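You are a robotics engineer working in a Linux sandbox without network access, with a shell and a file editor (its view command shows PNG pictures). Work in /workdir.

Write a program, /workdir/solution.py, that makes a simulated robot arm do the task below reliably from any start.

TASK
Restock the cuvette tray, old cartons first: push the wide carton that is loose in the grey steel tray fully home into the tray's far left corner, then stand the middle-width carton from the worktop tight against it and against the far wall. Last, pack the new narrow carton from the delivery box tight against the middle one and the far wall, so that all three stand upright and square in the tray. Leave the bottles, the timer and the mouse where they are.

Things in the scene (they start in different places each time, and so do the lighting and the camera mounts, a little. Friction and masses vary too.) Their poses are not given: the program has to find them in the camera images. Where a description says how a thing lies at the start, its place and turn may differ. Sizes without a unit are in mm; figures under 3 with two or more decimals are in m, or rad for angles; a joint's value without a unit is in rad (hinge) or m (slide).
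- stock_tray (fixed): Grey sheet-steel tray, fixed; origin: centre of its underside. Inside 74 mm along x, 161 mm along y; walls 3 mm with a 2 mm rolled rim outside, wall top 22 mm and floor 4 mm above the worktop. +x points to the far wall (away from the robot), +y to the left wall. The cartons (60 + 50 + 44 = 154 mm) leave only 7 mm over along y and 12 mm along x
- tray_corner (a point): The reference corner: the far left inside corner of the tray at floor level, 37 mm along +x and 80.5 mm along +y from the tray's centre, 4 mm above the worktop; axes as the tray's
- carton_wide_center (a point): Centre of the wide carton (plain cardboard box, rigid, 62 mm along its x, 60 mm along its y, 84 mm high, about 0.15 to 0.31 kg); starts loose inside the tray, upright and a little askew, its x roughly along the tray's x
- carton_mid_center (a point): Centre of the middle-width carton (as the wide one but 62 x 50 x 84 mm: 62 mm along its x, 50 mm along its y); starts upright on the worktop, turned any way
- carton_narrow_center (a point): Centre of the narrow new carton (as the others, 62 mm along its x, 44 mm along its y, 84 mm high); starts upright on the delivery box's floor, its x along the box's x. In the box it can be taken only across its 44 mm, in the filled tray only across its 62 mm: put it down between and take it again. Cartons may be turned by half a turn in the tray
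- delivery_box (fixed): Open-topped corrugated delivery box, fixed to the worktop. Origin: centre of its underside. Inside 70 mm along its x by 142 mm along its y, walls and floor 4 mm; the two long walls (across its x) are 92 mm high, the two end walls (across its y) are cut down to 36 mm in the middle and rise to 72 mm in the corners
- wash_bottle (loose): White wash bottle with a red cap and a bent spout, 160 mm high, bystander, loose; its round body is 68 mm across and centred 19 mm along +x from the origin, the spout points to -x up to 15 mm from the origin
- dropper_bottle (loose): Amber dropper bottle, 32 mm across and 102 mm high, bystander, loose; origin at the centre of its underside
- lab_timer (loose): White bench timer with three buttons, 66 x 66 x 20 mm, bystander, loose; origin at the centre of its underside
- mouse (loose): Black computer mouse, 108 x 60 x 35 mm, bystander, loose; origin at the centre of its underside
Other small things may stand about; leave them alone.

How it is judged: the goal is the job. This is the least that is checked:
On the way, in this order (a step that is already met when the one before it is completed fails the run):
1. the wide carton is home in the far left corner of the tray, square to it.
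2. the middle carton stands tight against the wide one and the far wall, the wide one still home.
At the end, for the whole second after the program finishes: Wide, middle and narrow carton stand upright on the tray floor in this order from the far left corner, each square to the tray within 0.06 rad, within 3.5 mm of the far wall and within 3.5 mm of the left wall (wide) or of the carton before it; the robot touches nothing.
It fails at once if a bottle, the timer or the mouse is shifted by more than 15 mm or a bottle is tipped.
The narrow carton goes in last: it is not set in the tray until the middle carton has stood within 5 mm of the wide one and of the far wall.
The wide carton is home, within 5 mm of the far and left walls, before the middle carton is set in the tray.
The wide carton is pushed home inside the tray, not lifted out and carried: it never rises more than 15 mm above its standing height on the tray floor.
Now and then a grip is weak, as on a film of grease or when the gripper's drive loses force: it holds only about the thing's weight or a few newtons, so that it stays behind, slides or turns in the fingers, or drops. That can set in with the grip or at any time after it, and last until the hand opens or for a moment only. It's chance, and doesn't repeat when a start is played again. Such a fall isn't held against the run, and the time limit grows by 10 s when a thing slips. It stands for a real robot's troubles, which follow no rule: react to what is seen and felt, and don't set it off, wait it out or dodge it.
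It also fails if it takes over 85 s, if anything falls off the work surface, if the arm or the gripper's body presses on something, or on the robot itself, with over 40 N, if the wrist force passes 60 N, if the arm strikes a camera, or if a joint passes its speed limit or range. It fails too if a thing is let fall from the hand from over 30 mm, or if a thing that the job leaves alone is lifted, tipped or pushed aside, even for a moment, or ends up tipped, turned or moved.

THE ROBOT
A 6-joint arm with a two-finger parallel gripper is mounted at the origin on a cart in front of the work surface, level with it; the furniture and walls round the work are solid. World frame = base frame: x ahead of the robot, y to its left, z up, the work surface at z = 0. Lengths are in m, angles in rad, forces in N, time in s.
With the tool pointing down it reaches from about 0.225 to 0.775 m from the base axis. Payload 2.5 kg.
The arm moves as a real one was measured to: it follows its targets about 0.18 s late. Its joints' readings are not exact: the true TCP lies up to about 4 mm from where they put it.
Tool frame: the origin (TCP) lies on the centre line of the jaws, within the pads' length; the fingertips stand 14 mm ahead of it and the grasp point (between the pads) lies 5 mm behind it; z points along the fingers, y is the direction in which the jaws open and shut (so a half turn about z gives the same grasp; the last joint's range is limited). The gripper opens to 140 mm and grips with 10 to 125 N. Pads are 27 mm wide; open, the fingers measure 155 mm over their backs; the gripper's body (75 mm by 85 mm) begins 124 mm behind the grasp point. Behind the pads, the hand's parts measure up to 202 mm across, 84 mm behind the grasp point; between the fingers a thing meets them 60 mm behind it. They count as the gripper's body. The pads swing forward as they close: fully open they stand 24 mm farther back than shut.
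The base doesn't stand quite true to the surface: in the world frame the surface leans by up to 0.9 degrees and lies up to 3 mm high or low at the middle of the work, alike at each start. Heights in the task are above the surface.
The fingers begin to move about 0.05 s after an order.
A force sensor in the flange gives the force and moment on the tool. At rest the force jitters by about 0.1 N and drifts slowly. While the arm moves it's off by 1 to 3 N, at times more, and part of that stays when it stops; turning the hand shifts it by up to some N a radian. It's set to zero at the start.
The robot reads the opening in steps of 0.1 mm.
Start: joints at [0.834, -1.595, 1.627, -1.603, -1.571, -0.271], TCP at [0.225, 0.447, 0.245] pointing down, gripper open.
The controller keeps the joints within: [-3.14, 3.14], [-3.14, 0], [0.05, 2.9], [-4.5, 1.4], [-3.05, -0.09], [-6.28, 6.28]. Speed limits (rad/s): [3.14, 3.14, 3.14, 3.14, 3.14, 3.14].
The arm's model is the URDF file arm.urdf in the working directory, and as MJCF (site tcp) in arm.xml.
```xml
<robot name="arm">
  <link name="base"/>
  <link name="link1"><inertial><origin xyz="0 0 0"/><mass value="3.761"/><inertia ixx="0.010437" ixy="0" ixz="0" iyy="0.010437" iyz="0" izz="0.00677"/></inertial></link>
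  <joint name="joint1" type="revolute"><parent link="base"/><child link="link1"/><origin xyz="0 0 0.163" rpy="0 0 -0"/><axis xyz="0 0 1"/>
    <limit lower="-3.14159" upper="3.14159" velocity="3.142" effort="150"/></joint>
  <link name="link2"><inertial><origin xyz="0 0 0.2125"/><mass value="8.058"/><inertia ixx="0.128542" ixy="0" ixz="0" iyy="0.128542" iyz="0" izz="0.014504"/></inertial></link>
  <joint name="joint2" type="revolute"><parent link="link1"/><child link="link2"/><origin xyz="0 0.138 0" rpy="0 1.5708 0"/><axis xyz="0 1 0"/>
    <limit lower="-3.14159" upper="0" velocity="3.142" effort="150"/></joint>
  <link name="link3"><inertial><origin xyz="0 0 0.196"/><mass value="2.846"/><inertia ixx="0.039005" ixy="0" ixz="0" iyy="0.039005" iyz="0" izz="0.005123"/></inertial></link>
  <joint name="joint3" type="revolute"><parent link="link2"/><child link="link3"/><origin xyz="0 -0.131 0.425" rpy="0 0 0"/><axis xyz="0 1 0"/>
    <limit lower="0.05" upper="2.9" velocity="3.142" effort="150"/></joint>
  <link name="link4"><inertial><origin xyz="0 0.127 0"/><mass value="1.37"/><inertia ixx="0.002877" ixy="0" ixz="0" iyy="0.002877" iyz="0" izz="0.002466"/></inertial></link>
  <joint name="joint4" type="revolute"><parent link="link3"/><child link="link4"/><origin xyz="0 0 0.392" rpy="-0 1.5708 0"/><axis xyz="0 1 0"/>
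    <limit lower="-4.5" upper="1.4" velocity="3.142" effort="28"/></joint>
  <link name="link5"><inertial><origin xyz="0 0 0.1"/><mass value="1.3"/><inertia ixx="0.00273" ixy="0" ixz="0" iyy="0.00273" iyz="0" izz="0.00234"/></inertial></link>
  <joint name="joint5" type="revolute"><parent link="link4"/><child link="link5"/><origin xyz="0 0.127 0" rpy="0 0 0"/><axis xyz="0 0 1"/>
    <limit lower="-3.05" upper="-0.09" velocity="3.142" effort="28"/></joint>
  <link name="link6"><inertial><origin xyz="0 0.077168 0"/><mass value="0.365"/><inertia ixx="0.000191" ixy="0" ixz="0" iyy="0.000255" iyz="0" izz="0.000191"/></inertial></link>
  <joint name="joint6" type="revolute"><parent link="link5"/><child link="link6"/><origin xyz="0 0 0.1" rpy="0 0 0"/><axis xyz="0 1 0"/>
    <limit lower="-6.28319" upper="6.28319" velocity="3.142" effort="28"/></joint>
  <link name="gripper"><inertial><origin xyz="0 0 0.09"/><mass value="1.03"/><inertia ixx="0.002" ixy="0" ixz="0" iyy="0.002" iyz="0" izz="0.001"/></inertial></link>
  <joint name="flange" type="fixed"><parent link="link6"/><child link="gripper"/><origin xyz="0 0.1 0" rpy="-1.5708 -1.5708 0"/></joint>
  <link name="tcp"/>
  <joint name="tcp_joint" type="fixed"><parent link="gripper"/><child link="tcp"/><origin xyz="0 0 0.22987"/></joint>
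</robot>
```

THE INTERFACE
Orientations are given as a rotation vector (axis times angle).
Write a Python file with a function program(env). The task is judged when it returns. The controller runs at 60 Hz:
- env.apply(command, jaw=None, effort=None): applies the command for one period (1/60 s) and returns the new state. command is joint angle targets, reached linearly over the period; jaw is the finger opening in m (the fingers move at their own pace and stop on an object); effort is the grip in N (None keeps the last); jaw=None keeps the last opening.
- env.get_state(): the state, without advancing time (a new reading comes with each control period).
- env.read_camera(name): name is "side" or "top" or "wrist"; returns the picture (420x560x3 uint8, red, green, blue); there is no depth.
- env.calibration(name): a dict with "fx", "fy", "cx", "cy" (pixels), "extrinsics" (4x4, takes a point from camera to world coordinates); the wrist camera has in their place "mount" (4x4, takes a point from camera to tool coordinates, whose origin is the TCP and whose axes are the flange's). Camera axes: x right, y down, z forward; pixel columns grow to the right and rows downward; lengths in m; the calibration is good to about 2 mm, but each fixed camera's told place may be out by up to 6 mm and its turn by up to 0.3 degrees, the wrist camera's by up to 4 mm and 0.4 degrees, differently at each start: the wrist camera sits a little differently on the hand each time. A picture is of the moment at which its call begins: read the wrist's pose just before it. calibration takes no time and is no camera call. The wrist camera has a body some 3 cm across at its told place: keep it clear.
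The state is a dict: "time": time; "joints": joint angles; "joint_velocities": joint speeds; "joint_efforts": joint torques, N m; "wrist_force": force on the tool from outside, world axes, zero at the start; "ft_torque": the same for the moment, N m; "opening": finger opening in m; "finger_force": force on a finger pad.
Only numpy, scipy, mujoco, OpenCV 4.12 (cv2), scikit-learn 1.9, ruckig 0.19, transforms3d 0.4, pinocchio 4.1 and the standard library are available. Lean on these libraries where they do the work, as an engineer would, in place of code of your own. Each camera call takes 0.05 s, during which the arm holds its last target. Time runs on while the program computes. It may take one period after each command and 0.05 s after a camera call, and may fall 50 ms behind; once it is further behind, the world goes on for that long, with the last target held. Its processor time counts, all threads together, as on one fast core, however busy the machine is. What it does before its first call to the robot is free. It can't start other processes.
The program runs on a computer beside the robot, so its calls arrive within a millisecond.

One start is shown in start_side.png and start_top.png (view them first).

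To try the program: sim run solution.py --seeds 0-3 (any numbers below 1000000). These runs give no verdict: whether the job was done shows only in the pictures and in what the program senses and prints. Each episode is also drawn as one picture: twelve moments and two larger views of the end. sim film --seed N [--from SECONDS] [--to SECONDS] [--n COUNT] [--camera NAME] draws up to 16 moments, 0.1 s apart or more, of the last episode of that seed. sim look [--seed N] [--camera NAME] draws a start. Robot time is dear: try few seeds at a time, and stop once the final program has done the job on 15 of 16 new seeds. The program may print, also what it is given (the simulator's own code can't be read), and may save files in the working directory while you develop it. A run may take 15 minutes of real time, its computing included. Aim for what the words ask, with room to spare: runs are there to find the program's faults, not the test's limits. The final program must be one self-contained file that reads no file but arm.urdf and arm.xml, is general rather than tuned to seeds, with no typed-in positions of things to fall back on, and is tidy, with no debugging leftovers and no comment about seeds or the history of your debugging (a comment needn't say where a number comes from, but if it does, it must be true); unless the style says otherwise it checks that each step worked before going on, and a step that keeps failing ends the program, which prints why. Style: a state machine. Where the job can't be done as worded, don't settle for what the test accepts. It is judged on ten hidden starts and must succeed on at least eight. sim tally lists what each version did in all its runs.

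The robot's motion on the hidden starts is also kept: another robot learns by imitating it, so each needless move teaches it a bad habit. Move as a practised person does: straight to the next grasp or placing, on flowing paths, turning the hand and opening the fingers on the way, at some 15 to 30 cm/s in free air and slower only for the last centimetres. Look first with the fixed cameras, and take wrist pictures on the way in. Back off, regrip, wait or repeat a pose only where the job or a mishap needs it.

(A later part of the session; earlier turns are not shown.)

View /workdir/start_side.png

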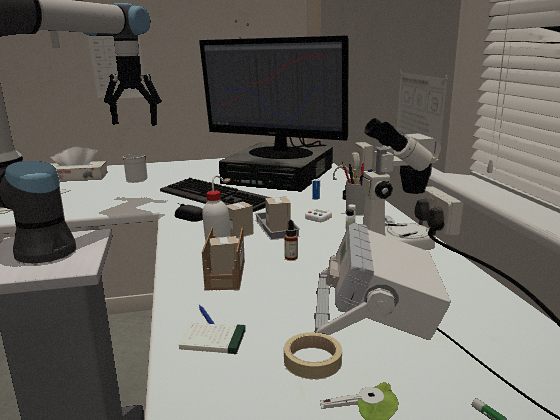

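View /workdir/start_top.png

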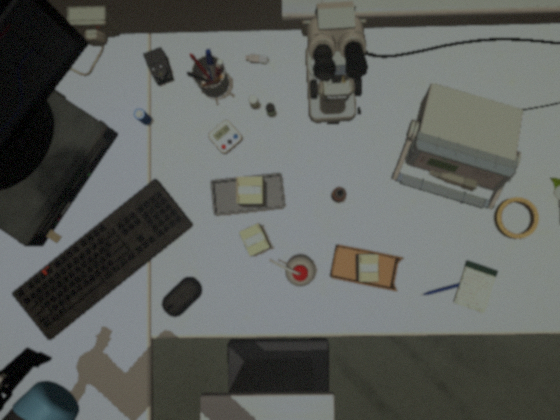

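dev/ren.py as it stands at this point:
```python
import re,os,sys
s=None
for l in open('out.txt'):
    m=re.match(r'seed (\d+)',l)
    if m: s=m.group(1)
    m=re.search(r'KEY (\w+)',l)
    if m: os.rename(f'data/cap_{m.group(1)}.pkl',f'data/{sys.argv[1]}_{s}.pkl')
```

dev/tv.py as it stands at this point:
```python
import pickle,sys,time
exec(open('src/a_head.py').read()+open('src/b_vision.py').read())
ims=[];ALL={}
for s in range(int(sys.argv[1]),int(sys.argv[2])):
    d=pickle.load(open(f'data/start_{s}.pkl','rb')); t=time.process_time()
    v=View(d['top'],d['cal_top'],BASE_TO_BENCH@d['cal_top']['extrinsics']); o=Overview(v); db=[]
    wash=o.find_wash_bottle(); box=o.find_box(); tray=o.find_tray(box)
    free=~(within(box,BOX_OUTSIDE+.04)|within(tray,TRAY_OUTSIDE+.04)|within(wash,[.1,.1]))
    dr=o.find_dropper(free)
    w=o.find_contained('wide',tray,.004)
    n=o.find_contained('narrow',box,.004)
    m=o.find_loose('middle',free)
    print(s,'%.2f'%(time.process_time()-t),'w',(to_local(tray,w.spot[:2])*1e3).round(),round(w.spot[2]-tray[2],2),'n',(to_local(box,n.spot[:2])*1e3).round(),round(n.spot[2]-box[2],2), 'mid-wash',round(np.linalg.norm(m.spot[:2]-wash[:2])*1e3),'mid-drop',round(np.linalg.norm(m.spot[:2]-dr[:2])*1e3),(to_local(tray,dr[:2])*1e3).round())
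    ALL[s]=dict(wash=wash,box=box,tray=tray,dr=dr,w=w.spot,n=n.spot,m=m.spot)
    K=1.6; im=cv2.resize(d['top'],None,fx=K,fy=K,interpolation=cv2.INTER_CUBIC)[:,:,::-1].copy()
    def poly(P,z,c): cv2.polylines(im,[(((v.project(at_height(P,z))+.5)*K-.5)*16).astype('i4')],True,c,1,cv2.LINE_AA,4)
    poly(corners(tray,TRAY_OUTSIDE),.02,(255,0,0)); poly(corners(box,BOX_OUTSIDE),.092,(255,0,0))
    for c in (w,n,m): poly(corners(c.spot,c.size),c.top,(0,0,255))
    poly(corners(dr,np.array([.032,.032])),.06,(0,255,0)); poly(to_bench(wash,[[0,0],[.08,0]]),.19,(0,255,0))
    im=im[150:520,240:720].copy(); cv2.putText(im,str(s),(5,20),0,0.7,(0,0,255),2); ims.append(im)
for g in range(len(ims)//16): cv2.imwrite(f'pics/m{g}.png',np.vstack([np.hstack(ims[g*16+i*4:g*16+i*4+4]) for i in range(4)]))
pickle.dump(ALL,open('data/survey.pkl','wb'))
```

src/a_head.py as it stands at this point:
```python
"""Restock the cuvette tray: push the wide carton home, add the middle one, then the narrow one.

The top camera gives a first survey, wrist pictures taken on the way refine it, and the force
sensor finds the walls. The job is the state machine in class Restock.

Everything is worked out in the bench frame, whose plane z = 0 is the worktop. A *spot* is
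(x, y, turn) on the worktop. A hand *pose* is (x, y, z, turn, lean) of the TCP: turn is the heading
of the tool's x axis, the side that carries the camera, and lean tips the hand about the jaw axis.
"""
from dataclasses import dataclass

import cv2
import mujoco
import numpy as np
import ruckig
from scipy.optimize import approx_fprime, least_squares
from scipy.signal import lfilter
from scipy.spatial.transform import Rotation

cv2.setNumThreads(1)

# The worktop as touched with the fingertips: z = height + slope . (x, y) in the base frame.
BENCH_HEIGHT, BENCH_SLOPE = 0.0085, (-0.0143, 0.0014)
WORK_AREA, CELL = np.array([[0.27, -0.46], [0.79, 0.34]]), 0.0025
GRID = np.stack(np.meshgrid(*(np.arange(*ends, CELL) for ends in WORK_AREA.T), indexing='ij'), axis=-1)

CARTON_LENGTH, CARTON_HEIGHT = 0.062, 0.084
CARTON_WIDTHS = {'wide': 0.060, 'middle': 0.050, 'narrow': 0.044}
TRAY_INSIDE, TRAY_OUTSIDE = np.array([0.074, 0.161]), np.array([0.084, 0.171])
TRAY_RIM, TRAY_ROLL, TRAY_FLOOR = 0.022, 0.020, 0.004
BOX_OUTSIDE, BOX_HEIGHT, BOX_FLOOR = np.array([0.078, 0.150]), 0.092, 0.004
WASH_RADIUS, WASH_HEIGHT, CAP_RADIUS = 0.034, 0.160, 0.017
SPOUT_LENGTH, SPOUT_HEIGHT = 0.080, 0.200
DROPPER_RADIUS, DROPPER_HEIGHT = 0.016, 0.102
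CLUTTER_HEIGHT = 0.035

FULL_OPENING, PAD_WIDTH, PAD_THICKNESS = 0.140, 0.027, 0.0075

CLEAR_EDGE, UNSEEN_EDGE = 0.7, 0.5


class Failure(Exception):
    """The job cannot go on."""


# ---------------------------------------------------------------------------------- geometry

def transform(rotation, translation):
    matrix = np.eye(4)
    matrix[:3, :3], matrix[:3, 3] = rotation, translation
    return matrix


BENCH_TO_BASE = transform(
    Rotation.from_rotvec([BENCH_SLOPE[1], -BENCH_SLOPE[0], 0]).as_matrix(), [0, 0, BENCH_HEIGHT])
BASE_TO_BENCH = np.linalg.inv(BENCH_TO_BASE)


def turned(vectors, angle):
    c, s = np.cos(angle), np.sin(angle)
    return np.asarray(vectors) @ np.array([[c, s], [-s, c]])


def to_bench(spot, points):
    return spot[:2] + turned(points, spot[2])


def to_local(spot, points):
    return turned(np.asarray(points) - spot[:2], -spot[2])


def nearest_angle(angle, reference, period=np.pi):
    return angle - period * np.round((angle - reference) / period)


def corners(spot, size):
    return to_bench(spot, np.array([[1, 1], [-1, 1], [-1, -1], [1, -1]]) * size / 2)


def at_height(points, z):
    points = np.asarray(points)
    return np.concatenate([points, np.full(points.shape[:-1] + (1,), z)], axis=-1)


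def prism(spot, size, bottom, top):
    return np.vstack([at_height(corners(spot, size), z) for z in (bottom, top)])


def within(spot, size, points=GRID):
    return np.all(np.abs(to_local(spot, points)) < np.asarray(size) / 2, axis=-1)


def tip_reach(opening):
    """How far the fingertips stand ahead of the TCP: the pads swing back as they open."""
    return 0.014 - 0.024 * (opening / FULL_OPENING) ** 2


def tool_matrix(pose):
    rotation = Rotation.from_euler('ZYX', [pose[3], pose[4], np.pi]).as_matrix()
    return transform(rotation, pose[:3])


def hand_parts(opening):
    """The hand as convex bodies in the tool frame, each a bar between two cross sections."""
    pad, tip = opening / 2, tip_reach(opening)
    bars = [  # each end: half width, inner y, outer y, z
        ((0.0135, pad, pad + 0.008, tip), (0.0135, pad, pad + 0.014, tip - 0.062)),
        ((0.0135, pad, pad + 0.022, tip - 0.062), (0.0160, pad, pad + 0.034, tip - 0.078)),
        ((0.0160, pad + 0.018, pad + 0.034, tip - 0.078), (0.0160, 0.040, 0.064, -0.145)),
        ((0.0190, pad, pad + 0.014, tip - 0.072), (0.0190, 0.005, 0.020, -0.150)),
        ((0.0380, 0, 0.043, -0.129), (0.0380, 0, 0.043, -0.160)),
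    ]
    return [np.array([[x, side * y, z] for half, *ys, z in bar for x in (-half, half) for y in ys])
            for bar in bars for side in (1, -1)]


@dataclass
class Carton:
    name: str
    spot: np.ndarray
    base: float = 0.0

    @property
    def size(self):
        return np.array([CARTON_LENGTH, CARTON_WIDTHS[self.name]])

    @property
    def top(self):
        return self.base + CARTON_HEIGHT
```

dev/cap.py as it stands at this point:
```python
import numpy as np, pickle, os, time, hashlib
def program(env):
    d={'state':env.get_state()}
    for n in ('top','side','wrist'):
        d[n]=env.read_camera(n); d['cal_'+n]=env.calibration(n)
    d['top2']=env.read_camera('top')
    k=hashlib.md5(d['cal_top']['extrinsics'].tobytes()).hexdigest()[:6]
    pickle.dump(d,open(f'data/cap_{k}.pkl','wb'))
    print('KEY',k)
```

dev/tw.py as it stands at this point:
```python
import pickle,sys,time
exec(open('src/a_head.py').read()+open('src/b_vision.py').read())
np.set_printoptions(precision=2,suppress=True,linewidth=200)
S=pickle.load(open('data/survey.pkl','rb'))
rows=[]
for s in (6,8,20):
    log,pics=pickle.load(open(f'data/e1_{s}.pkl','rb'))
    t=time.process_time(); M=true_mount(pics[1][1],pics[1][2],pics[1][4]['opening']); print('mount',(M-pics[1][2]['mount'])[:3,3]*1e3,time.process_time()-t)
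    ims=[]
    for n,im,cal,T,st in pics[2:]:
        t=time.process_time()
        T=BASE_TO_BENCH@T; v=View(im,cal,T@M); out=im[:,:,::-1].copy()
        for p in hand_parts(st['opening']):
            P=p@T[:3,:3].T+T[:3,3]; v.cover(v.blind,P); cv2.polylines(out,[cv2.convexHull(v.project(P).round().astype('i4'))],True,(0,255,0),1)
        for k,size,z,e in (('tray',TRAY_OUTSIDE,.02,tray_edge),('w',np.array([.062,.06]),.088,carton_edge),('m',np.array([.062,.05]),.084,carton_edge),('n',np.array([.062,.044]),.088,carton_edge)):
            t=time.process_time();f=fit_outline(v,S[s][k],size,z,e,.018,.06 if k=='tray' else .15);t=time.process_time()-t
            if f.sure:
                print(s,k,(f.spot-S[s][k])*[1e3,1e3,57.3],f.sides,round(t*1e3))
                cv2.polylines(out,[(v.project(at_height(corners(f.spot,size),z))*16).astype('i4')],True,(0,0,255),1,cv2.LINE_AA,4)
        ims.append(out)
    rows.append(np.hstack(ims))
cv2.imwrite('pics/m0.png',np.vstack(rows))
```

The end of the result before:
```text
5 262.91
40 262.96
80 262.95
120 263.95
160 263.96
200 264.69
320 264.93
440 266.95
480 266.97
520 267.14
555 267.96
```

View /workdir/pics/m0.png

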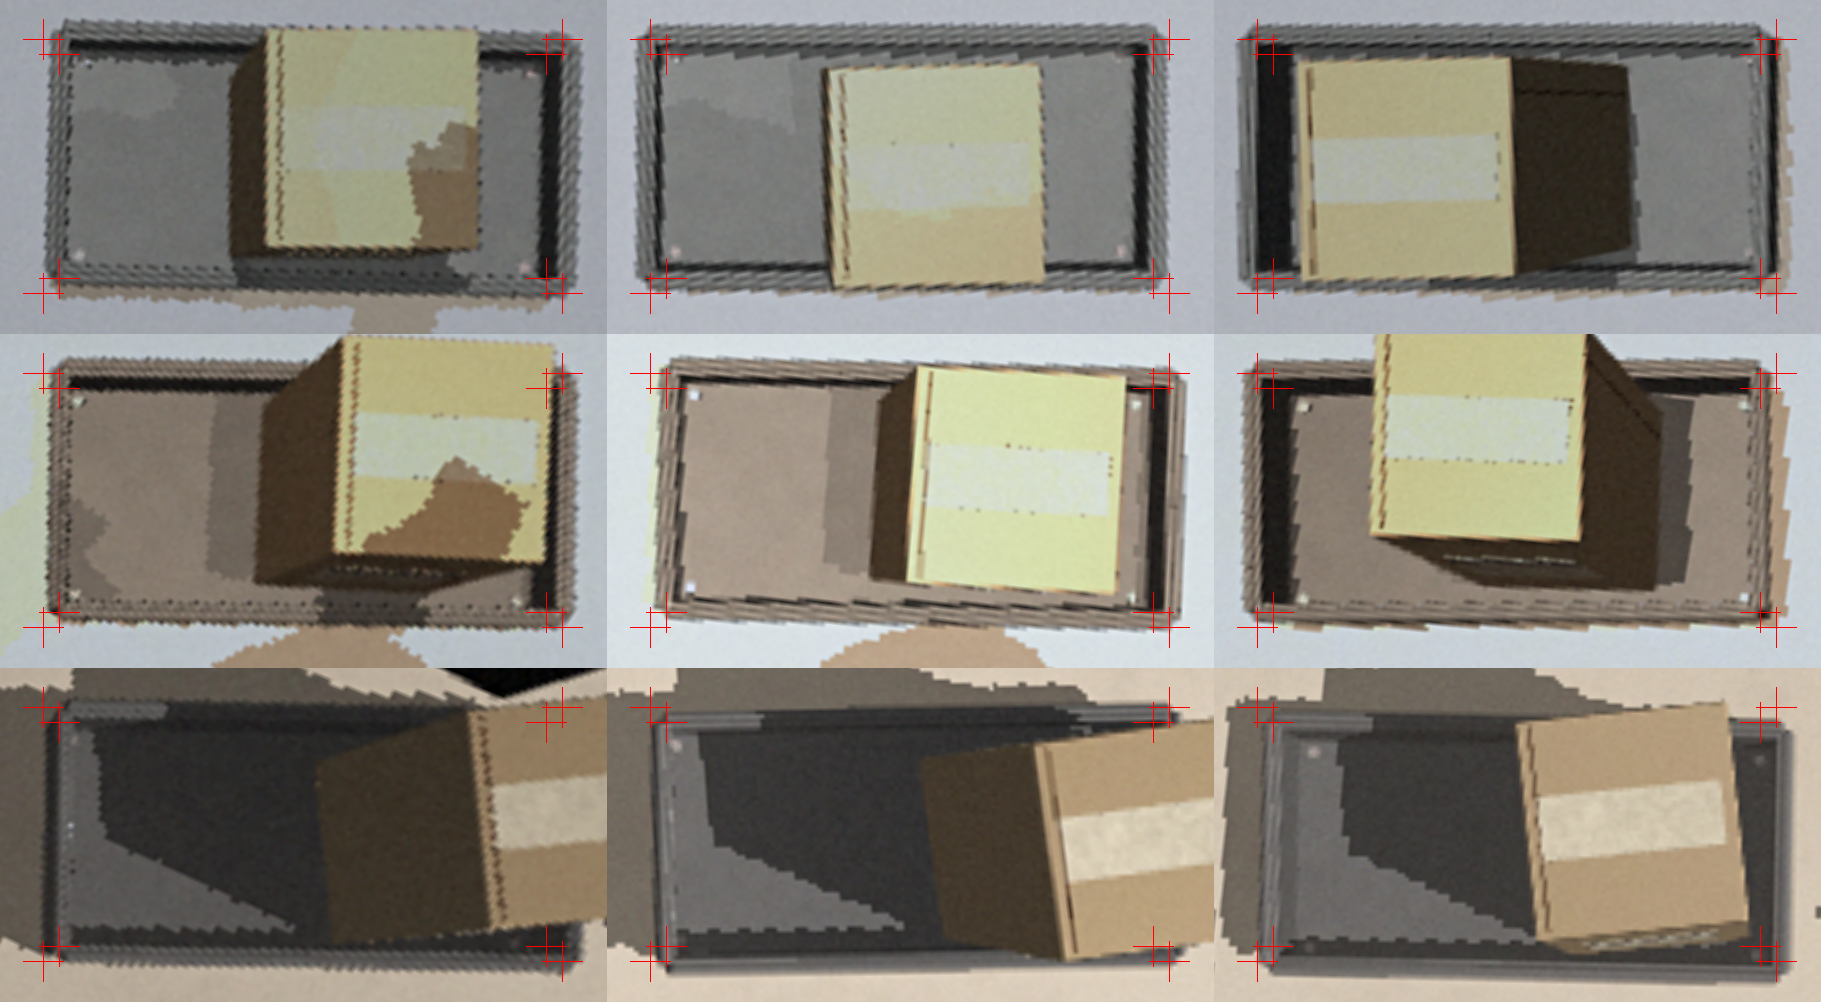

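```bash
cd /workdir; python - <<'E'
s=open('src/a_head.py').read()
s=s.replace("np.array([0.084, 0.171])","np.array([0.0885, 0.1755])")
s=s.replace("        ((0.0380, 0, 0.043, -0.129), (0.0380, 0, 0.043, -0.160)),\n","")
s=s.replace("def hand_parts(opening):\n    \"\"\"The hand as","def finger_parts(opening):\n    \"\"\"The fingers as")
s=s.replace('''CLEAR_EDGE, UNSEEN_EDGE = 0.7, 0.5
''','''BODY_SIZE, BODY_START = np.array([0.075, 0.085]), 0.129
CAMERA_SIZE = 0.04

CLEAR_EDGE, UNSEEN_EDGE = 0.7, 0.5      # edge strengths: a sure edge, and the guess for a hidden one

PERIOD = 1 / 60
ARM_LAGS = (0.088, 0.035)               # time constants with which the arm follows its targets
FREE_SPEED, NEAR_SPEED, CREEP_SPEED = 0.28, 0.09, 0.006
TOUCH_FORCE, BUMP_FORCE, GRIP_FORCE = 3.5, 14.0, 40.0

MARGIN = 0.014                          # room kept round things on the way
LOOK_HEIGHT = 0.145                     # of the TCP when the wrist camera checks a target
GRIP_HEIGHT = 0.040                     # of the fingertips above the carton's bottom
JAW_ROOM = 0.022                        # extra opening to get round a carton
STANDOFF = 0.0025                       # from where a contact is felt for
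TIGHT_GAP, SQUARE_TURN = 0.0022, 0.035
MAX_TRIES = 4
''').replace("FULL_OPENING, PAD_WIDTH, PAD_THICKNESS = 0.140, 0.027, 0.0075\n\n","FULL_OPENING, PAD_WIDTH, PAD_THICKNESS = 0.140, 0.027, 0.0075\n")
s=s.replace('''    """The job cannot go on."""
''','''    """The job cannot go on."""


class Mishap(Exception):
    """A carton slipped or something was met; the job can be taken up again."""
''')
open('src/a_head.py','w').write(s)
E
sed -i 's/hand_parts/finger_parts/' dev/tw.py; python dev/tv.py 0 64 >/dev/null; python dev/tw.py | sort -s -k1,2 | grep -E ' (tray|w) '
cat > src/c_motion.py <<'E'

# ------------------------------------------------------------------------------------ motion

def stroke_profile(shift, speed):
    """Progress from 0 to 1, a value for each period, of a smooth move by this change of pose."""
    length = max(np.linalg.norm(shift[:3]), 1e-5)
    angle = max(np.abs(shift[3:]).max(), 1e-4)
    order, course = ruckig.InputParameter(1), ruckig.Trajectory(1)
    order.current_position, order.target_position = [0.0], [1.0]
    order.max_velocity = [min(speed / length, 1.7 / angle)]
    order.max_acceleration = [min(1.0 / length, 6.0 / angle)]
    order.max_jerk = [min(7.0 / length, 40.0 / angle)]
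    ruckig.Ruckig(1).calculate(order, course)
    times = np.minimum(np.arange(0, course.duration + PERIOD, PERIOD), course.duration)
    return np.array([course.at_time(t)[0][0] for t in times])


def stroke(shift, speed=FREE_SPEED):
    return np.outer(stroke_profile(shift, speed), shift)


def overlaid(plan, offsets, start):
    """The plan with a stroke added from the period start on. Strokes that overlap round a corner."""
    periods = np.arange(max(len(plan), start + len(offsets)))
    return plan[np.minimum(periods, len(plan) - 1)] + offsets[np.clip(periods - start, 0, len(offsets) - 1)]


def as_followed(plan):
    """The path the lagging arm takes for these targets."""
    path = np.vstack([plan, np.tile(plan[-1], (20, 1))]) - plan[0]
    for lag in ARM_LAGS:
        keep = np.exp(-PERIOD / lag)
        path = lfilter([1 - keep], [1, -keep], path, axis=0)
    return path + plan[0]


def upwards(height):
    return np.array([0, 0, height, 0, 0])


class Arm:
    """Plays a plan of hand poses, one for each period, and watches the grip and the wrist force."""

    def __init__(self, env):
        self.env = env
        self.model = mujoco.MjModel.from_xml_path('arm.xml')
        self.data = mujoco.MjData(self.model)
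        self.state = env.get_state()
        tool = self.tool()
        self.plan = np.array([[*tool[:3, 3], np.arctan2(tool[1, 0], tool[0, 0]), 0]])
        self.joints = self.state['joints']
        self.joints = self.solve(self.plan[0])
        self.easing = self.state['joints'] - self.joints
        self.jaw = FULL_OPENING
        self.gripped = None
        self.rest_force = np.zeros(3)

    @property
    def goal(self):
        return self.plan[-1].copy()

    @property
    def force(self):
        return self.state['wrist_force'] - self.rest_force

    def tool(self, joints=None):
        """The tool frame on the bench, by default as measured."""
        self.data.qpos[:] = self.state['joints'] if joints is None else joints
        mujoco.mj_kinematics(self.model, self.data)
        return BASE_TO_BENCH @ transform(self.data.site_xmat[0].reshape(3, 3), self.data.site_xpos[0])

    def solve(self, pose):
        target, joints, jacobian = tool_matrix(pose), self.joints.copy(), np.zeros((6, 6))
        for _ in range(3):
            tool = self.tool(joints)
            mujoco.mj_comPos(self.model, self.data)
            mujoco.mj_jacSite(self.model, self.data, jacobian[:3], jacobian[3:], 0)
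            errors = [target[:3, 3] - tool[:3, 3],
                      Rotation.from_matrix(target[:3, :3] @ tool[:3, :3].T).as_rotvec()]
            joints += np.linalg.solve(jacobian, (errors @ BASE_TO_BENCH[:3, :3]).ravel())
        return joints

    def send(self, pose):
        self.joints = self.solve(pose)
        self.easing *= 0.93
        self.state = self.env.apply(self.joints + self.easing, jaw=self.jaw, effort=GRIP_FORCE)

    def skip(self, periods):
        self.plan = self.plan[min(periods, len(self.plan) - 1):]

    def step(self, feeling=False):
        self.skip(1)
        self.send(self.plan[0])
        if self.gripped and self.state['opening'] < self.gripped - 0.005:
            self.gripped = None
            self.halt()
            raise Mishap('the carton slipped out of the fingers')
        if np.linalg.norm(self.force) > BUMP_FORCE and not feeling:
            self.recoil()
            raise Mishap('the hand met something')
        if not feeling:
            self.rest_force += 0.05 * self.force

    def run(self, leave=0.0):
        """Plays the plan until only leave seconds of it remain, so that the next move can blend in."""
        while (len(self.plan) - 1) * PERIOD > leave:
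            self.step()

    def wait(self, seconds):
        for _ in range(round(seconds / PERIOD)):
            self.step()

    def move(self, pose, speed=FREE_SPEED, blend=0.0):
        """Plans a straight stroke that begins blend seconds before the last one ends."""
        start = max(len(self.plan) - 1 - round(blend / PERIOD), 0)
        self.plan = overlaid(self.plan, stroke(pose - self.goal, speed), start)

    def halt(self):
        """Replaces the plan by a smooth stop."""
        pace = self.plan[min(1, len(self.plan) - 1)] - self.plan[0]
        self.plan = self.plan[0] + np.outer(np.r_[0, np.cumsum(np.linspace(0.9, 0, 10))], pace)

    def recoil(self):
        """Drops the plan and gives way to the force on the hand."""
        pose = self.plan[0].copy()
        pose[:3] = self.tool()[:3, 3] + 0.003 * self.force / np.linalg.norm(self.force)
        self.plan = pose[None]
        for _ in range(20):
            self.send(pose)
        self.rest_force = self.state['wrist_force'].copy()

    def feel(self, directions, depth):
        """Creeps along all the directions at once, each until it meets something.

        Returns whether each did so within depth.
        """
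        left = list(directions)
        for _ in range(round(depth / CREEP_SPEED / PERIOD) + len(self.plan)):
            self.plan[:, :3] += np.sum(left, axis=0) * CREEP_SPEED * PERIOD
            self.step(feeling=True)
            push = [-self.force @ way for way in left]
            k = int(np.argmax(push))
            if push[k] > max(TOUCH_FORCE, 0.6 * np.linalg.norm(self.force)):
                way = left.pop(k)
                ahead = (self.plan[:, :3] - self.tool()[:3, 3]) @ way + 0.0003
                self.plan[:, :3] -= np.outer(ahead, way)
                if not left:
                    return True
            elif np.linalg.norm(self.force) > 2.5 * BUMP_FORCE:
                self.recoil()
                return False
        return False

    def grip(self, width):
        """Shuts the fingers; returns whether they hold something of this width."""
        self.jaw = 0.0
        steady = 0
        for _ in range(60):
            before = self.state['opening']
            self.step(feeling=True)
            touching = self.state['finger_force'] > 0.5 or before < width + 0.003
            steady = steady + 1 if touching and abs(self.state['opening'] - before) < 0.0002 else 0
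            if steady == 4 or before < width - 0.006:
                break
        held = abs(self.state['opening'] - width) < 0.004
        self.gripped = width if held else None
        self.rest_force = self.state['wrist_force'].copy()
        return held

    def release(self, opening):
        self.gripped, self.jaw = None, opening
        for _ in range(30):
            self.step(feeling=True)
            if self.state['opening'] > opening - 0.006:
                break
        self.rest_force = self.state['wrist_force'].copy()

    def picture(self, camera):
        """A picture and the tool frame at that moment; the target is led so as to bridge the call."""
        self.skip(1)
        self.send(self.plan[min(1, len(self.plan) - 1)])
        self.state = self.env.get_state()
        tool, image = self.tool(), self.env.read_camera(camera)
        self.skip(2)
        return image, tool


class Relief:
    """Heights of what stands on the worktop, widened by a margin, and the ways over them."""

    def __init__(self, clutter, solids, margin):
        heights = np.where(clutter, CLUTTER_HEIGHT, 0).astype(np.float32)
        for outline, top in sorted(solids, key=lambda solid: solid[1]):
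            cv2.fillConvexPoly(heights, self.cells(outline)[:, ::-1].copy(), top)
        disc = cv2.getStructuringElement(cv2.MORPH_ELLIPSE, (2 * round(margin / CELL) + 1,) * 2)
        self.heights = cv2.dilate(heights, disc) + margin

    @staticmethod
    def cells(points):
        return np.round((points - WORK_AREA[0]) / CELL).astype(np.int32)

    def floor(self, poses, underside):
        """The lowest TCP height, at each pose, that keeps these points of the hand clear."""
        poses = np.atleast_2d(poses)
        turn, lean = poses[:, 3:4], poses[:, 4:5]
        x, y, z = underside.T
        out, down = x * np.cos(lean) - z * np.sin(lean), x * np.sin(lean) + z * np.cos(lean)
        where = np.stack([poses[:, 0:1] + out * np.cos(turn) + y * np.sin(turn),
                          poses[:, 1:2] + out * np.sin(turn) - y * np.cos(turn)], axis=-1)
        i, j = np.moveaxis(np.clip(self.cells(where), 0, np.array(self.heights.shape) - 1), -1, 0)
        return (self.heights[i, j] + down).max(axis=1)

    def route(self, plan, goal, underside, zone):
        """The plan, carried on to the goal in one flowing move: up, across and down.

        The way across may bow round a tall thing within the zone, and the strokes overlap as far as
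        the things below allow.
        """
        start = plan[-1]
        shift = (goal - start) * [1, 1, 0, 1, 1]
        side = np.r_[turned(shift[:2], np.pi / 2), 0, 0, 0]

        def across(progress, bow):
            return np.outer(progress, shift) + np.outer(4 * progress * (1 - progress), bow * side)

        def apart(poses, end):
            return (np.linalg.norm(poses[:, :2] - end[:2], axis=1)
                    + 0.05 * np.abs(poses[:, 3:] - end[3:]).sum(axis=1)) > 0.003

        options = []
        for bow in (0, 0.1, -0.1, 0.2, -0.2, 0.32, -0.32, 0.45, -0.45):
            poses = start + across(np.linspace(0, 1, 40), bow)
            if bow == 0 or zone.holds(poses[:, :2]).all():
                cruise = max(start[2], goal[2], self.floor(poses, underside).max() + 0.004)
                length = np.linalg.norm(np.diff(poses[:, :2], axis=0), axis=1).sum()
                options.append((length + 3 * cruise, bow, cruise, length))
        _, bow, cruise, length = min(options)

        def earliest(plan, offsets, first, ends):
            for begin in range(first, len(plan) - 1, 3):
                trial = overlaid(plan, offsets, begin)
                path = as_followed(trial)[::2]
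                away = np.all([apart(path, end) for end in ends], axis=0)
                if not away.any() or np.all(path[away, 2] > self.floor(path[away], underside) - 0.002):
                    return trial, begin
            return overlaid(plan, offsets, len(plan) + 2), len(plan)

        origin = plan[0]
        plan = overlaid(plan, stroke(upwards(cruise - start[2])), max(len(plan) - 20, 0))
        progress = stroke_profile(np.r_[length, 0, 0, shift[3:]], FREE_SPEED)
        plan, begun = earliest(plan, across(progress, bow), 0, [origin, start, goal])
        descent = stroke(upwards(goal[2] - cruise))
        return earliest(plan, descent, max(begun, len(plan) - len(descent)), [origin, start, goal])[0]


class Zone:
    """The open part of the bench, between the robot and the things of the job."""

    def __init__(self, points):
        self.faces = ConvexHull(np.vstack([points, [0, 0]])).equations

    def holds(self, points):
        inside = (points @ self.faces[:, :2].T + self.faces[:, 2]).max(axis=-1) < 0.01
        return inside & (np.linalg.norm(points, axis=-1) > 0.32)

E
cat > src/d_job.py <<'E'

# ----------------------------------------------------------------------------------- the job

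class Restock:
    """The state machine. Each state is a method that returns the next state."""

    def __init__(self, env):
        self.env = env
        self.arm = Arm(env)
        self.lens = env.calibration('wrist')
        self.mount = None
        self.tray = self.box = self.wash = self.dropper = self.clutter = self.zone = None
        self.cartons = []
        self.homed = 0          # how many cartons stand in their place
        self.hold = None        # the held carton's spot in the hand, and the TCP's height above its bottom

    @property
    def carton(self):
        return self.cartons[self.homed]

    def run(self):
        visits = Counter()
        state = self.survey
        while state:
            visits[state, self.homed] += 1
            if visits[state, self.homed] > MAX_TRIES:
                raise Failure(f'the step "{state.__name__}" keeps failing for the {self.carton.name} carton')
            self.note(state.__name__)
            try:
                state = state()
            except Mishap as mishap:
                self.note(mishap)
                state = self.recover

    def note(self, text):
        print(f'{self.arm.state["time"]:5.1f} s  {text}')

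    # ---- states

    def survey(self):
        """Finds everything in the top picture and checks the wrist camera against the fingertips."""
        overview = self.overview()
        self.mount = true_mount(self.env.read_camera('wrist'), self.lens, self.arm.state['opening'])
        self.wash, self.box = overview.find_wash_bottle(), overview.find_box()
        self.tray = overview.find_tray(self.box)
        elsewhere = ~(within(self.box, BOX_OUTSIDE + 0.04) | within(self.tray, TRAY_OUTSIDE + 0.04)
                      | within(self.wash, [3 * WASH_RADIUS] * 2))
        self.dropper = overview.find_dropper(elsewhere)
        self.cartons = [overview.find_contained('wide', self.tray, TRAY_FLOOR),
                        overview.find_loose('middle', elsewhere),
                        overview.find_contained('narrow', self.box, BOX_FLOOR)]
        middle = self.cartons[1]
        self.clutter = overview.clutter() & ~within(middle.spot, middle.size + 0.024)
        self.zone = Zone(np.vstack([outline for outline, _ in self.solids()]))
        return self.approach_tray

    def approach_tray(self):
        """Comes in over the wide carton; the first wrist picture also corrects the whole survey."""
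        self.arm.jaw = self.carton.size[1] + JAW_ROOM
        surveyed = self.tray.copy()
        self.hover(self.push_poses()[0], self.see_tray_and_carton, LOOK_HEIGHT + 0.02)
        shift = np.r_[self.tray[:2] - surveyed[:2], 0]
        for spot in [self.box, self.wash, self.dropper] + [carton.spot for carton in self.cartons[1:]]:
            spot += shift
        return self.push if self.room(self.push_poses()[0], self.arm.jaw) else self.fetch

    def push(self):
        """Pushes the wide carton along the floor into the corner with the flat of one finger."""
        start, end = self.push_poses()
        self.travel(start)
        self.arm.move(end, NEAR_SPEED, blend=0.1)
        self.arm.run(leave=0.1)
        self.arm.feel([self.tray_axes()[1]], 3 * STANDOFF)
        self.carton.spot = self.home(self.carton)
        self.arm.jaw += 0.012
        self.arm.wait(0.05)
        return self.check

    def fetch(self):
        """Goes to the carton and gets the fingers round it, across its length if there is room."""
        carton = self.carton
        if self.in_tray(carton):
            axis, heading = 0, self.tray[2] + np.pi / 2
        else:
            axis, heading = self.choose_grip(carton)
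        self.arm.jaw = carton.size[axis] + JAW_ROOM
        self.hover(self.grip_pose(carton, axis, heading), self.see_target)
        self.travel(self.grip_pose(carton, axis, heading))
        return self.grasp

    def grasp(self):
        carton, arm = self.carton, self.arm
        arm.run()
        arm.wait(0.1)
        pose = arm.goal
        crosswise = abs(np.cos(pose[3] - carton.spot[2])) > 0.7
        if not arm.grip(carton.size[int(crosswise)]):
            raise Mishap(f'the fingers missed the {carton.name} carton')
        along = to_local(pose[[0, 1, 3]], carton.spot[:2])[0]
        self.hold = np.array([along, 0, 0 if crosswise else np.pi / 2, pose[2] - carton.base])
        if self.in_tray(carton):
            return self.seat
        return self.set_down if crosswise else self.carry

    def set_down(self):
        """Stands a carton that is held across its width on a free spot, to take it again."""
        carton, arm = self.carton, self.arm
        if within(self.box, BOX_OUTSIDE, carton.spot[:2]):
            square = arm.goal
            square[3] = nearest_angle(self.box[2], square[3])
            arm.move(square + upwards(0.004))
        spot = self.free_spot()
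        self.travel(self.holding_pose(spot, 0.03))
        arm.run(leave=0.25)
        self.see_hold()
        self.lower(self.holding_pose(spot, STANDOFF))
        if not arm.feel([DOWN], 4 * STANDOFF):
            raise Mishap(f'the {carton.name} carton did not meet the worktop')
        carton.spot, carton.base = self.held_spot(), 0.0
        self.let_go(np.hypot(*carton.size) + JAW_ROOM)
        return self.regrip

    def regrip(self):
        """Turns the open hand a quarter turn round the standing carton."""
        carton, arm = self.carton, self.arm
        heading = nearest_angle(arm.goal[3] + np.pi / 2, self.tray[2] + np.pi / 2)
        arm.move(self.grip_pose(carton, 0, heading))
        arm.run(leave=0.3)
        if not self.see_carton(self.look(), carton, 0.008):
            raise Mishap(f'the {carton.name} carton does not stand where it was put')
        arm.move(self.grip_pose(carton, 0, heading), NEAR_SPEED, blend=0.3)
        return self.grasp

    def carry(self):
        """Brings the carton in low beside its neighbour and lowers it into the tray."""
        carton, arm = self.carton, self.arm
        beside = self.shifted(self.home(carton), -0.005, -MARGIN - 0.006)
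        self.travel(self.holding_pose(beside, TRAY_RIM + MARGIN + 0.006))
        arm.run(leave=0.2)
        self.see_hold()
        over = self.shifted(self.home(carton), -0.005, -0.0035)
        arm.move(self.holding_pose(over, TRAY_RIM + 0.008), NEAR_SPEED, blend=0.2)
        self.lower(self.holding_pose(self.shifted(self.home(carton), -0.0035, -STANDOFF), TRAY_FLOOR + STANDOFF))
        return self.seat

    def seat(self):
        """Slides the held carton against the far wall and its neighbour, and lets go of it."""
        carton, arm = self.carton, self.arm
        ways = list(self.tray_axes())
        if self.in_tray(carton):
            gaps = np.clip(self.gaps(carton), STANDOFF, None) - STANDOFF
            square = np.r_[to_bench(np.r_[carton.spot[:2], self.tray[2]], gaps), self.tray[2]]
            arm.move(self.holding_pose(square, TRAY_FLOOR + 0.0005), NEAR_SPEED)
            arm.run(leave=0.05)
        else:
            ways.append(DOWN)
        if not arm.feel(ways, 4 * STANDOFF):
            self.note('not every contact was felt')
        carton.spot, carton.base = self.held_spot(), TRAY_FLOOR
        self.let_go(CARTON_LENGTH + JAW_ROOM)
        return self.check

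    def check(self):
        """Draws the hand up and measures the row in a wrist picture."""
        carton, arm = self.carton, self.arm
        arm.move(np.r_[arm.goal[:2], LOOK_HEIGHT - 0.02, arm.goal[3:]])
        arm.run(leave=0.15)
        if not self.see_row(self.look()):
            arm.run()
            arm.wait(0.2)
            if not self.see_row(self.look()):
                raise Mishap(f'the {carton.name} carton does not stand where it was put')
        gaps, askew = self.gaps(carton), self.askew(carton)
        self.note(f'{carton.name} carton: gaps {gaps[0] * 1000:.1f} and {gaps[1] * 1000:.1f} mm, {askew:.3f} rad askew')
        if gaps.max() > TIGHT_GAP or askew > SQUARE_TURN:
            return self.fetch
        if carton is self.cartons[-1]:
            return self.finish
        self.homed += 1
        return self.fetch

    def finish(self):
        self.arm.run()
        self.arm.wait(0.2)
        self.note('all three cartons are home')

    def recover(self):
        raise Failure('no recovery')

    # ---- seeing

    def overview(self):
        calibration = self.env.calibration('top')
        return Overview(View(self.env.read_camera('top'), calibration, BASE_TO_BENCH @ calibration['extrinsics']))

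    def look(self):
        """A wrist view, blind where the fingers and what they hold are in the way."""
        image, tool = self.arm.picture('wrist')
        view = View(image, self.lens, tool @ self.mount)
        for part in finger_parts(self.arm.state['opening']):
            view.cover(view.blind, part @ tool[:3, :3].T + tool[:3, 3])
        return view

    def see_carton(self, view, carton, reach, swing=0.15):
        fit = fit_outline(view, carton.spot, carton.size, carton.top, carton_edge, reach, swing)
        DBG(self, view, carton.name, fit, carton.spot, carton.size, carton.top)
        if fit.sure:
            carton.spot = fit.spot
        return fit.sure

    def see_tray(self, view, reach):
        blind = view.blind.copy()
        for carton in self.cartons[:self.homed + 1]:
            view.cover(blind, prism(carton.spot, carton.size, TRAY_RIM, carton.top))
        fit = fit_outline(view, self.tray, TRAY_OUTSIDE, TRAY_ROLL, tray_edge, reach, 2 * reach, blind)
        DBG(self, view, 'tray', fit, self.tray, TRAY_OUTSIDE, TRAY_ROLL)
        if fit.sure:
            self.tray = fit.spot
        return fit.sure

    def see_tray_and_carton(self, view):
        return self.see_carton(view, self.carton, 0.02) and self.see_tray(view, 0.02)

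    def see_target(self, view):
        return self.see_carton(view, self.carton, 0.015)

    def see_row(self, view):
        return self.see_carton(view, self.carton, 0.012, 0.1) and self.see_tray(view, 0.003)

    def see_hold(self):
        """Checks in a wrist picture that the carton sits in the hand as it was gripped."""
        carton = self.carton
        image, _ = self.arm.picture('wrist')
        view = View(image, self.lens, tool_matrix([0, 0, self.hold[3], 0, 0]) @ self.mount)
        fit = fit_outline(view, self.hold[:3], carton.size, CARTON_HEIGHT, carton_edge, 0.006, 0)
        DBG(self, view, 'held', fit, self.hold[:3], carton.size, CARTON_HEIGHT)

    # ---- places

    def tray_axes(self):
        return at_height(turned(np.eye(2), self.tray[2]), 0)

    def shifted(self, spot, x, y):
        """The spot, moved along the tray's axes."""
        return spot + np.r_[turned([x, y], self.tray[2]), 0]

    def home(self, carton):
        before = sum(other.size[1] for other in self.cartons[:self.cartons.index(carton)])
        return self.shifted(self.tray, *(TRAY_INSIDE / 2 - carton.size / 2 - [0, before]))

    def gaps(self, carton):
        """From the carton to the far wall, and to the left wall or the carton before it."""
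        gaps = to_local(self.tray, self.home(carton)[:2]) - to_local(self.tray, carton.spot[:2])
        return gaps

    def askew(self, carton):
        return abs(nearest_angle(carton.spot[2] - self.tray[2], 0))

    def in_tray(self, carton):
        return carton.base == TRAY_FLOOR and within(self.tray, TRAY_INSIDE, carton.spot[:2])

    def push_poses(self):
        """Where the push begins and ends, the right finger's pad against the carton's right side.

        The push slants towards the far wall and a little beyond it: there the pad slides on the carton.
        """
        carton, opening = self.carton, self.arm.jaw
        start = to_local(self.tray, carton.spot[:2])
        end = to_local(self.tray, self.home(carton)[:2]) + [0.003, -STANDOFF]
        slant = (end[0] - start[0]) / max(end[1] - start[1], 0.02)
        pad = np.array([-slant * carton.size[1] / 2, (opening - carton.size[1]) / 2])
        start = start - np.array([slant, 1]) * (JAW_ROOM / 2 - 0.002)
        z = TRAY_RIM + 0.007 + tip_reach(opening)
        return [np.r_[to_bench(self.tray, centre + pad), z, self.tray[2], 0] for centre in (start, end)]

    def grip_pose(self, carton, axis, heading):
        """The hand's pose for a grip along the carton's x (0) or y (1), turned about this way."""
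        turn = nearest_angle(carton.spot[2] + (1 - axis) * np.pi / 2, heading)
        return np.r_[carton.spot[:2], carton.base + GRIP_HEIGHT + tip_reach(carton.size[axis]), turn, 0]

    def choose_grip(self, carton):
        """The axis and the heading of the grip: across the length unless something is in the way."""
        for axis in (0, 1):
            heading = self.tray[2] + (1 - axis) * np.pi / 2
            pose = self.grip_pose(carton, axis, heading)
            if self.room(pose, carton.size[axis] + JAW_ROOM):
                return axis, pose[3]
        raise Failure(f'there is no room for the fingers round the {carton.name} carton')

    def holding_pose(self, spot, bottom):
        """The hand's pose that has the held carton over this spot, its bottom at this height."""
        turn = nearest_angle(spot[2] - self.hold[2], self.tray[2] + self.hold[2])
        return np.r_[spot[:2] - turned(self.hold[:2], turn), bottom + self.hold[3], turn, 0]

    def held_spot(self):
        hand = self.arm.goal[[0, 1, 3]]
        return np.r_[to_bench(hand, self.hold[:2]), hand[2] + self.hold[2]]

    def free_spot(self):
        """The spot most on the way to the tray where the hand can turn round the carton."""
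        carton = self.carton
        opening = np.hypot(*carton.size) + JAW_ROOM
        points = GRID[::4, ::4].reshape(-1, 2)
        bare = cv2.distanceTransform((~self.clutter).astype(np.uint8), cv2.DIST_L2, 3)[::4, ::4].ravel() * CELL
        points = points[self.zone.holds(points) & (bare > np.hypot(*carton.size) / 2 + 0.004)]
        ends = np.array([carton.spot[:2], self.home(carton)[:2]])
        points = points[np.argsort(np.linalg.norm(points[:, None] - ends, axis=2) @ [1.1, 1])]
        relief, underside = self.relief(MARGIN, carton), self.underside(opening)
        z = GRIP_HEIGHT + tip_reach(carton.size[1])
        turns = self.tray[2] + np.linspace(0, np.pi / 2, 6)
        for batch in np.array_split(points, len(points) // 25 + 1):
            poses = np.array([[*point, z, turn, 0] for point in batch for turn in turns]).reshape(-1, 5)
            clear = np.all(relief.floor(poses, underside).reshape(-1, len(turns)) < z, axis=1)
            if clear.any():
                return np.r_[batch[np.argmax(clear)], self.tray[2]]
        raise Failure('there is no free spot to put the carton down')

    # ---- room

    def solids(self, without=None, spout=True):
        """Outlines and heights of the known things."""
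        ring = turned([[np.cos(a), np.sin(a)] for a in np.arange(0, 2 * np.pi, 0.5)], 0)
        solids = [(corners(self.tray, TRAY_OUTSIDE), TRAY_RIM),
                  (self.wash[:2] + WASH_RADIUS * ring, WASH_HEIGHT - 0.02),
                  (self.wash[:2] + (CAP_RADIUS + 0.005) * ring, WASH_HEIGHT),
                  (self.dropper[:2] + DROPPER_RADIUS * ring, DROPPER_HEIGHT),
                  (corners(self.box, BOX_OUTSIDE), BOX_ENDS)]
        for x in (-0.5, 0.5):
            wall = np.r_[to_bench(self.box, [x * (BOX_OUTSIDE[0] - BOX_WALL), 0]), self.box[2]]
            solids.append((corners(wall, np.array([BOX_WALL, BOX_OUTSIDE[1]])), BOX_HEIGHT))
        if spout:
            fan = [[-0.005, 0], [SPOUT_LENGTH, -0.014], [SPOUT_LENGTH, 0.014]]
            solids.append((to_bench(self.wash, fan), SPOUT_HEIGHT))
        return solids + [(corners(c.spot, c.size), c.top) for c in self.cartons if c is not without]

    def relief(self, margin, without=None, spout=True):
        return Relief(self.clutter, self.solids(without, spout), margin)

    def underside(self, opening):
        """Points, in the tool frame, on the parts of the hand and its load that can meet things below."""
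        pad, tip = opening / 2, tip_reach(opening)
        outline = [(0.0135, pad, tip), (0.0135, pad + 0.008, tip), (0.0135, pad + 0.02, tip - 0.06),
                   (0.016, pad + 0.034, tip - 0.072), (0.019, pad / 2, tip - 0.079), (0.019, 0, tip - 0.079),
                   (0.016, 0.064, -BODY_START), (BODY_SIZE[0] / 2, 0, -BODY_START),
                   (0.027, 0.033, -BODY_START)]
        points = [[x, side * y, z] for half, y, z in outline for x in (-half, 0, half) for side in (-1, 1)]
        points += list(self.mount[:3, 3] + CAMERA_SIZE / 2 * np.array([[1, 1, 1], [1, -1, 1], [-1, 1, 1], [-1, -1, 1]]))
        if self.hold is not None:
            grid = np.moveaxis(np.mgrid[-0.5:0.5:4j, -0.5:0.5:4j], 0, -1).reshape(-1, 2) * self.carton.size
            points += list(at_height(to_bench(self.hold, grid) * [1, -1], self.hold[3]))
        return np.array(points)

    def room(self, pose, opening):
        """Whether the open hand fits at this pose, round the carton in work."""
        return self.relief(0.003, self.carton, spout=False).floor(pose, self.underside(opening))[0] < pose[2]

    # ---- moves

    def travel(self, goal):
        """Plans the way to the goal. The spout is kept clear of unless it hangs over an end of the way."""
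        arm = self.arm
        holding = self.hold is not None
        underside = self.underside(arm.state['opening'] if holding else arm.jaw)
        relief, plain = (self.relief(MARGIN, self.carton if holding else None, spout) for spout in (True, False))
        ends = np.array([arm.goal, goal])
        if np.any(relief.floor(ends, underside) > np.maximum(plain.floor(ends, underside), ends[:, 2])):
            relief = plain
        arm.plan = relief.route(arm.plan, goal, underside, self.zone)

    def hover(self, pose, see, height=LOOK_HEIGHT):
        """Travels to above the pose and, while still moving, lets see measure what is there."""
        self.travel(np.r_[pose[:2], height, pose[3:]])
        self.arm.run(leave=0.25)
        if not see(self.look()):
            self.arm.run()
            self.arm.wait(0.15)
            if not see(self.look()):
                raise Mishap(f'the wrist camera does not show the {self.carton.name} carton')

    def lower(self, pose):
        self.arm.move(pose, 0.06, blend=0.15)
        self.arm.run(leave=0.05)

    def let_go(self, opening):
        self.hold = None
        self.arm.release(opening)


def program(env):
    try:
        Restock(env).run()
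    except Failure as failure:
        print(f'Stopped: {failure}.')
E
python - <<'E'
s=open('src/a_head.py').read()
s=s.replace("from dataclasses","from collections import Counter\nfrom dataclasses").replace("from scipy.spatial.transform","from scipy.spatial import ConvexHull\nfrom scipy.spatial.transform")
s=s.replace("BOX_OUTSIDE, BOX_HEIGHT, BOX_FLOOR = np.array([0.078, 0.150]), 0.092, 0.004","BOX_OUTSIDE, BOX_WALL = np.array([0.078, 0.150]), 0.004\nBOX_HEIGHT, BOX_ENDS, BOX_FLOOR = 0.092, 0.036, 0.004")
s=s.replace("MAX_TRIES = 4\n","MAX_TRIES = 4\nDOWN = np.array([0.0, 0.0, -1.0])\n").replace("@dataclass\nclass Carton","@dataclass(eq=False)\nclass Carton")
open('src/a_head.py','w').write(s)
E
cat > dev/hook.py <<'E'

import pickle, hashlib, time, traceback
LOG={'ticks':[],'fits':[],'pics':[],'notes':[]}
def DBG(job,view,name,fit,prior,size,z):
    d=fit.spot-prior
    print('        fit',name,(d*[1e3,1e3,57.3]).round(1),fit.sides.round(1),round(float(fit.score),2))
    LOG['fits'].append((len(LOG['pics'])-1,name,view.project(at_height(corners(fit.spot,size),z)),view.blind.copy()))
class Spy:
    def __init__(s,env): s.env=env; s.job=None
    def get_state(s): return s.env.get_state()
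    def calibration(s,n): return s.env.calibration(n)
    def apply(s,*a,**k):
        st=s.env.apply(*a,**k); arm=s.job.arm
        LOG['ticks'].append((st,arm.plan[0].copy(),arm.tool(st['joints']),arm.rest_force.copy(),k.get('jaw'))); return st
    def read_camera(s,n):
        st=s.env.get_state(); im=s.env.read_camera(n); LOG['pics'].append((n,im,st)); return im
def program(env):
    spy=Spy(env); job=Restock(spy); spy.job=job
    note=job.note
    def note2(t): LOG['notes'].append((job.arm.state['time'],str(t))); note(t)
    job.note=note2
    try: job.run()
    except Failure as f: print('Stopped:',f)
    except Exception: print(traceback.format_exc())
    finally:
        k=hashlib.md5(env.calibration('top')['extrinsics'].tobytes()).hexdigest()[:6]
        LOG['job']={n:getattr(job,n) for n in ('mount','tray','box','wash','dropper','clutter','lens')}; LOG['top']=env.calibration('top'); LOG['cartons']=[(c.name,c.spot,c.base) for c in job.cartons]
        pickle.dump(LOG,open(f'data/cap_{k}.pkl','wb')); print('KEY',k)
E
cat > dev/go.sh <<'E'
cd /workdir; cat src/*.py dev/hook.py > dev/run.py; sim run dev/run.py --seeds $1 > out.txt 2>&1; python dev/ren.py run; cat out.txt
E
cat > dev/pics.py <<'E'
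import pickle,cv2,numpy as np,sys
L=pickle.load(open(f'data/run_{sys.argv[1]}.pkl','rb')); ims=[]
for i,(n,im,st) in enumerate(L['pics']):
    if i<2: continue
    o=im[:,:,::-1].copy()
    for j,name,P,bl in L['fits']:
        if j==i: cv2.polylines(o,[(P*16).astype('i4')],True,(0,0,255),1,cv2.LINE_AA,4)
    cv2.putText(o,'%d %.1f'%(i,st['time']),(5,20),0,.6,(255,0,0),2); ims.append(o)
ims=ims[int(sys.argv[2]) if len(sys.argv)>2 else 0:][:12]
while len(ims)%3: ims.append(ims[0]*0)
cv2.imwrite('pics/m0.png',np.vstack([np.hstack(ims[i:i+3]) for i in range(0,len(ims),3)]))
E
bash dev/go.sh 6
```

```text
20 tray [-5.03  6.61 -0.35] [1.87 2.24 2.45 0.36] 7
20 tray [-1.92  6.19 -0.18] [1.91 2.11 2.12 0.35] 7
20 tray [ 0.18  9.68 -0.17] [1.11 2.16 1.36 2.11] 8
20 w [-3.92  5.53  0.83] [1.88 2.71 2.6  2.1 ] 5
20 w [-0.35  6.93  0.13] [2.81 2.44 2.54 2.07] 5
20 w [0.93 9.29 0.23] [2.26 1.92 2.97 2.92] 5
6 tray [-1.51  1.9  -0.18] [1.49 2.18 2.15 1.89] 9
6 tray [-1.59  1.23 -0.41] [1.99 2.23 2.02 1.86] 8
6 tray [-0.43  3.13 -0.42] [2.11 2.3  1.15 2.92] 7
6 w [-1.79  1.76 -0.66] [2.2  2.7  2.96 2.5 ] 6
6 w [-0.88  0.55 -0.8 ] [2.24 2.45 2.81 2.29] 5
6 w [ 0.24  3.57 -0.45] [2.8  2.7  2.82 3.11] 5
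8 tray [-2.6   0.09 -0.18] [1.12 2.42 2.14 1.85] 7
8 tray [-3.27 -0.32 -0.48] [1.9  1.83 1.91 1.91] 8
8 tray [-2.21  0.03 -0.46] [1.11 2.52 2.06 1.93] 8
8 w [-2.8   0.61 -0.65] [2.4  2.7  2.78 3.04] 5
8 w [-2.66 -0.1   0.28] [2.43 2.25 2.97 2.15] 6
8 w [-1.64 -0.35 -0.51] [2.52 3.14 2.4  2.91] 5
seed 6: ran (16.2 s, 0.2 s of it while the program computed)
  peaks (forces smoothed over 0.04 s; joint_speed as a share of its limit): {'wrist_N': 14.28, 'joint_speed': 0.62}
  printed:
      0.0 s  survey
      0.0 s  approach_tray
            fit wide [-1.3  0.1 -0.7] [2.3 2.3 2.9 2.4] 1.57
            fit tray [-1.5  0.6 -0.4] [2.1 2.2 2.2 1.9] 1.36
      2.3 s  push
      4.9 s  check
            fit wide [ 0.2 -0.   0.1] [2.8 2.3 2.6 2.7] 1.61
            fit tray [-1.  -0.5  0.1] [2.7 nan 2.4 1.8] 1.32
      5.5 s  wide carton: gaps -1.1 and -0.7 mm, 0.000 rad askew
      5.5 s  fetch
            fit middle [-1.5  2.2 -0.4] [2.3 2.2 2.5 2.3] 1.52
      7.0 s  grasp
      8.2 s  carry
            fit held [ 0.7 -1.   0.1] [2.8 3.4 2.2 2.4] 1.63
     10.6 s  seat
     11.8 s  check
            fit middle [ 1.1  0.6 -0. ] [2.4 2.5 2.2 2.2] 1.53
            fit tray [ 1.4  2.3 -0.2] [nan 2.2 2.1 1.7] 1.17
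     12.3 s  middle carton: gaps -0.3 and -0.0 mm, 0.003 rad askew
     12.3 s  fetch
            fit narrow [-1.   1.5  0.9] [2.5 3.  2.7 nan] 1.37
     13.8 s  grasp
     14.9 s  set_down
    Stopped: there is no free spot to put the carton down
    KEY d4c2ca
seed 6 drawn, picture: /workdir/pics/film_72_6.png
1 run
```

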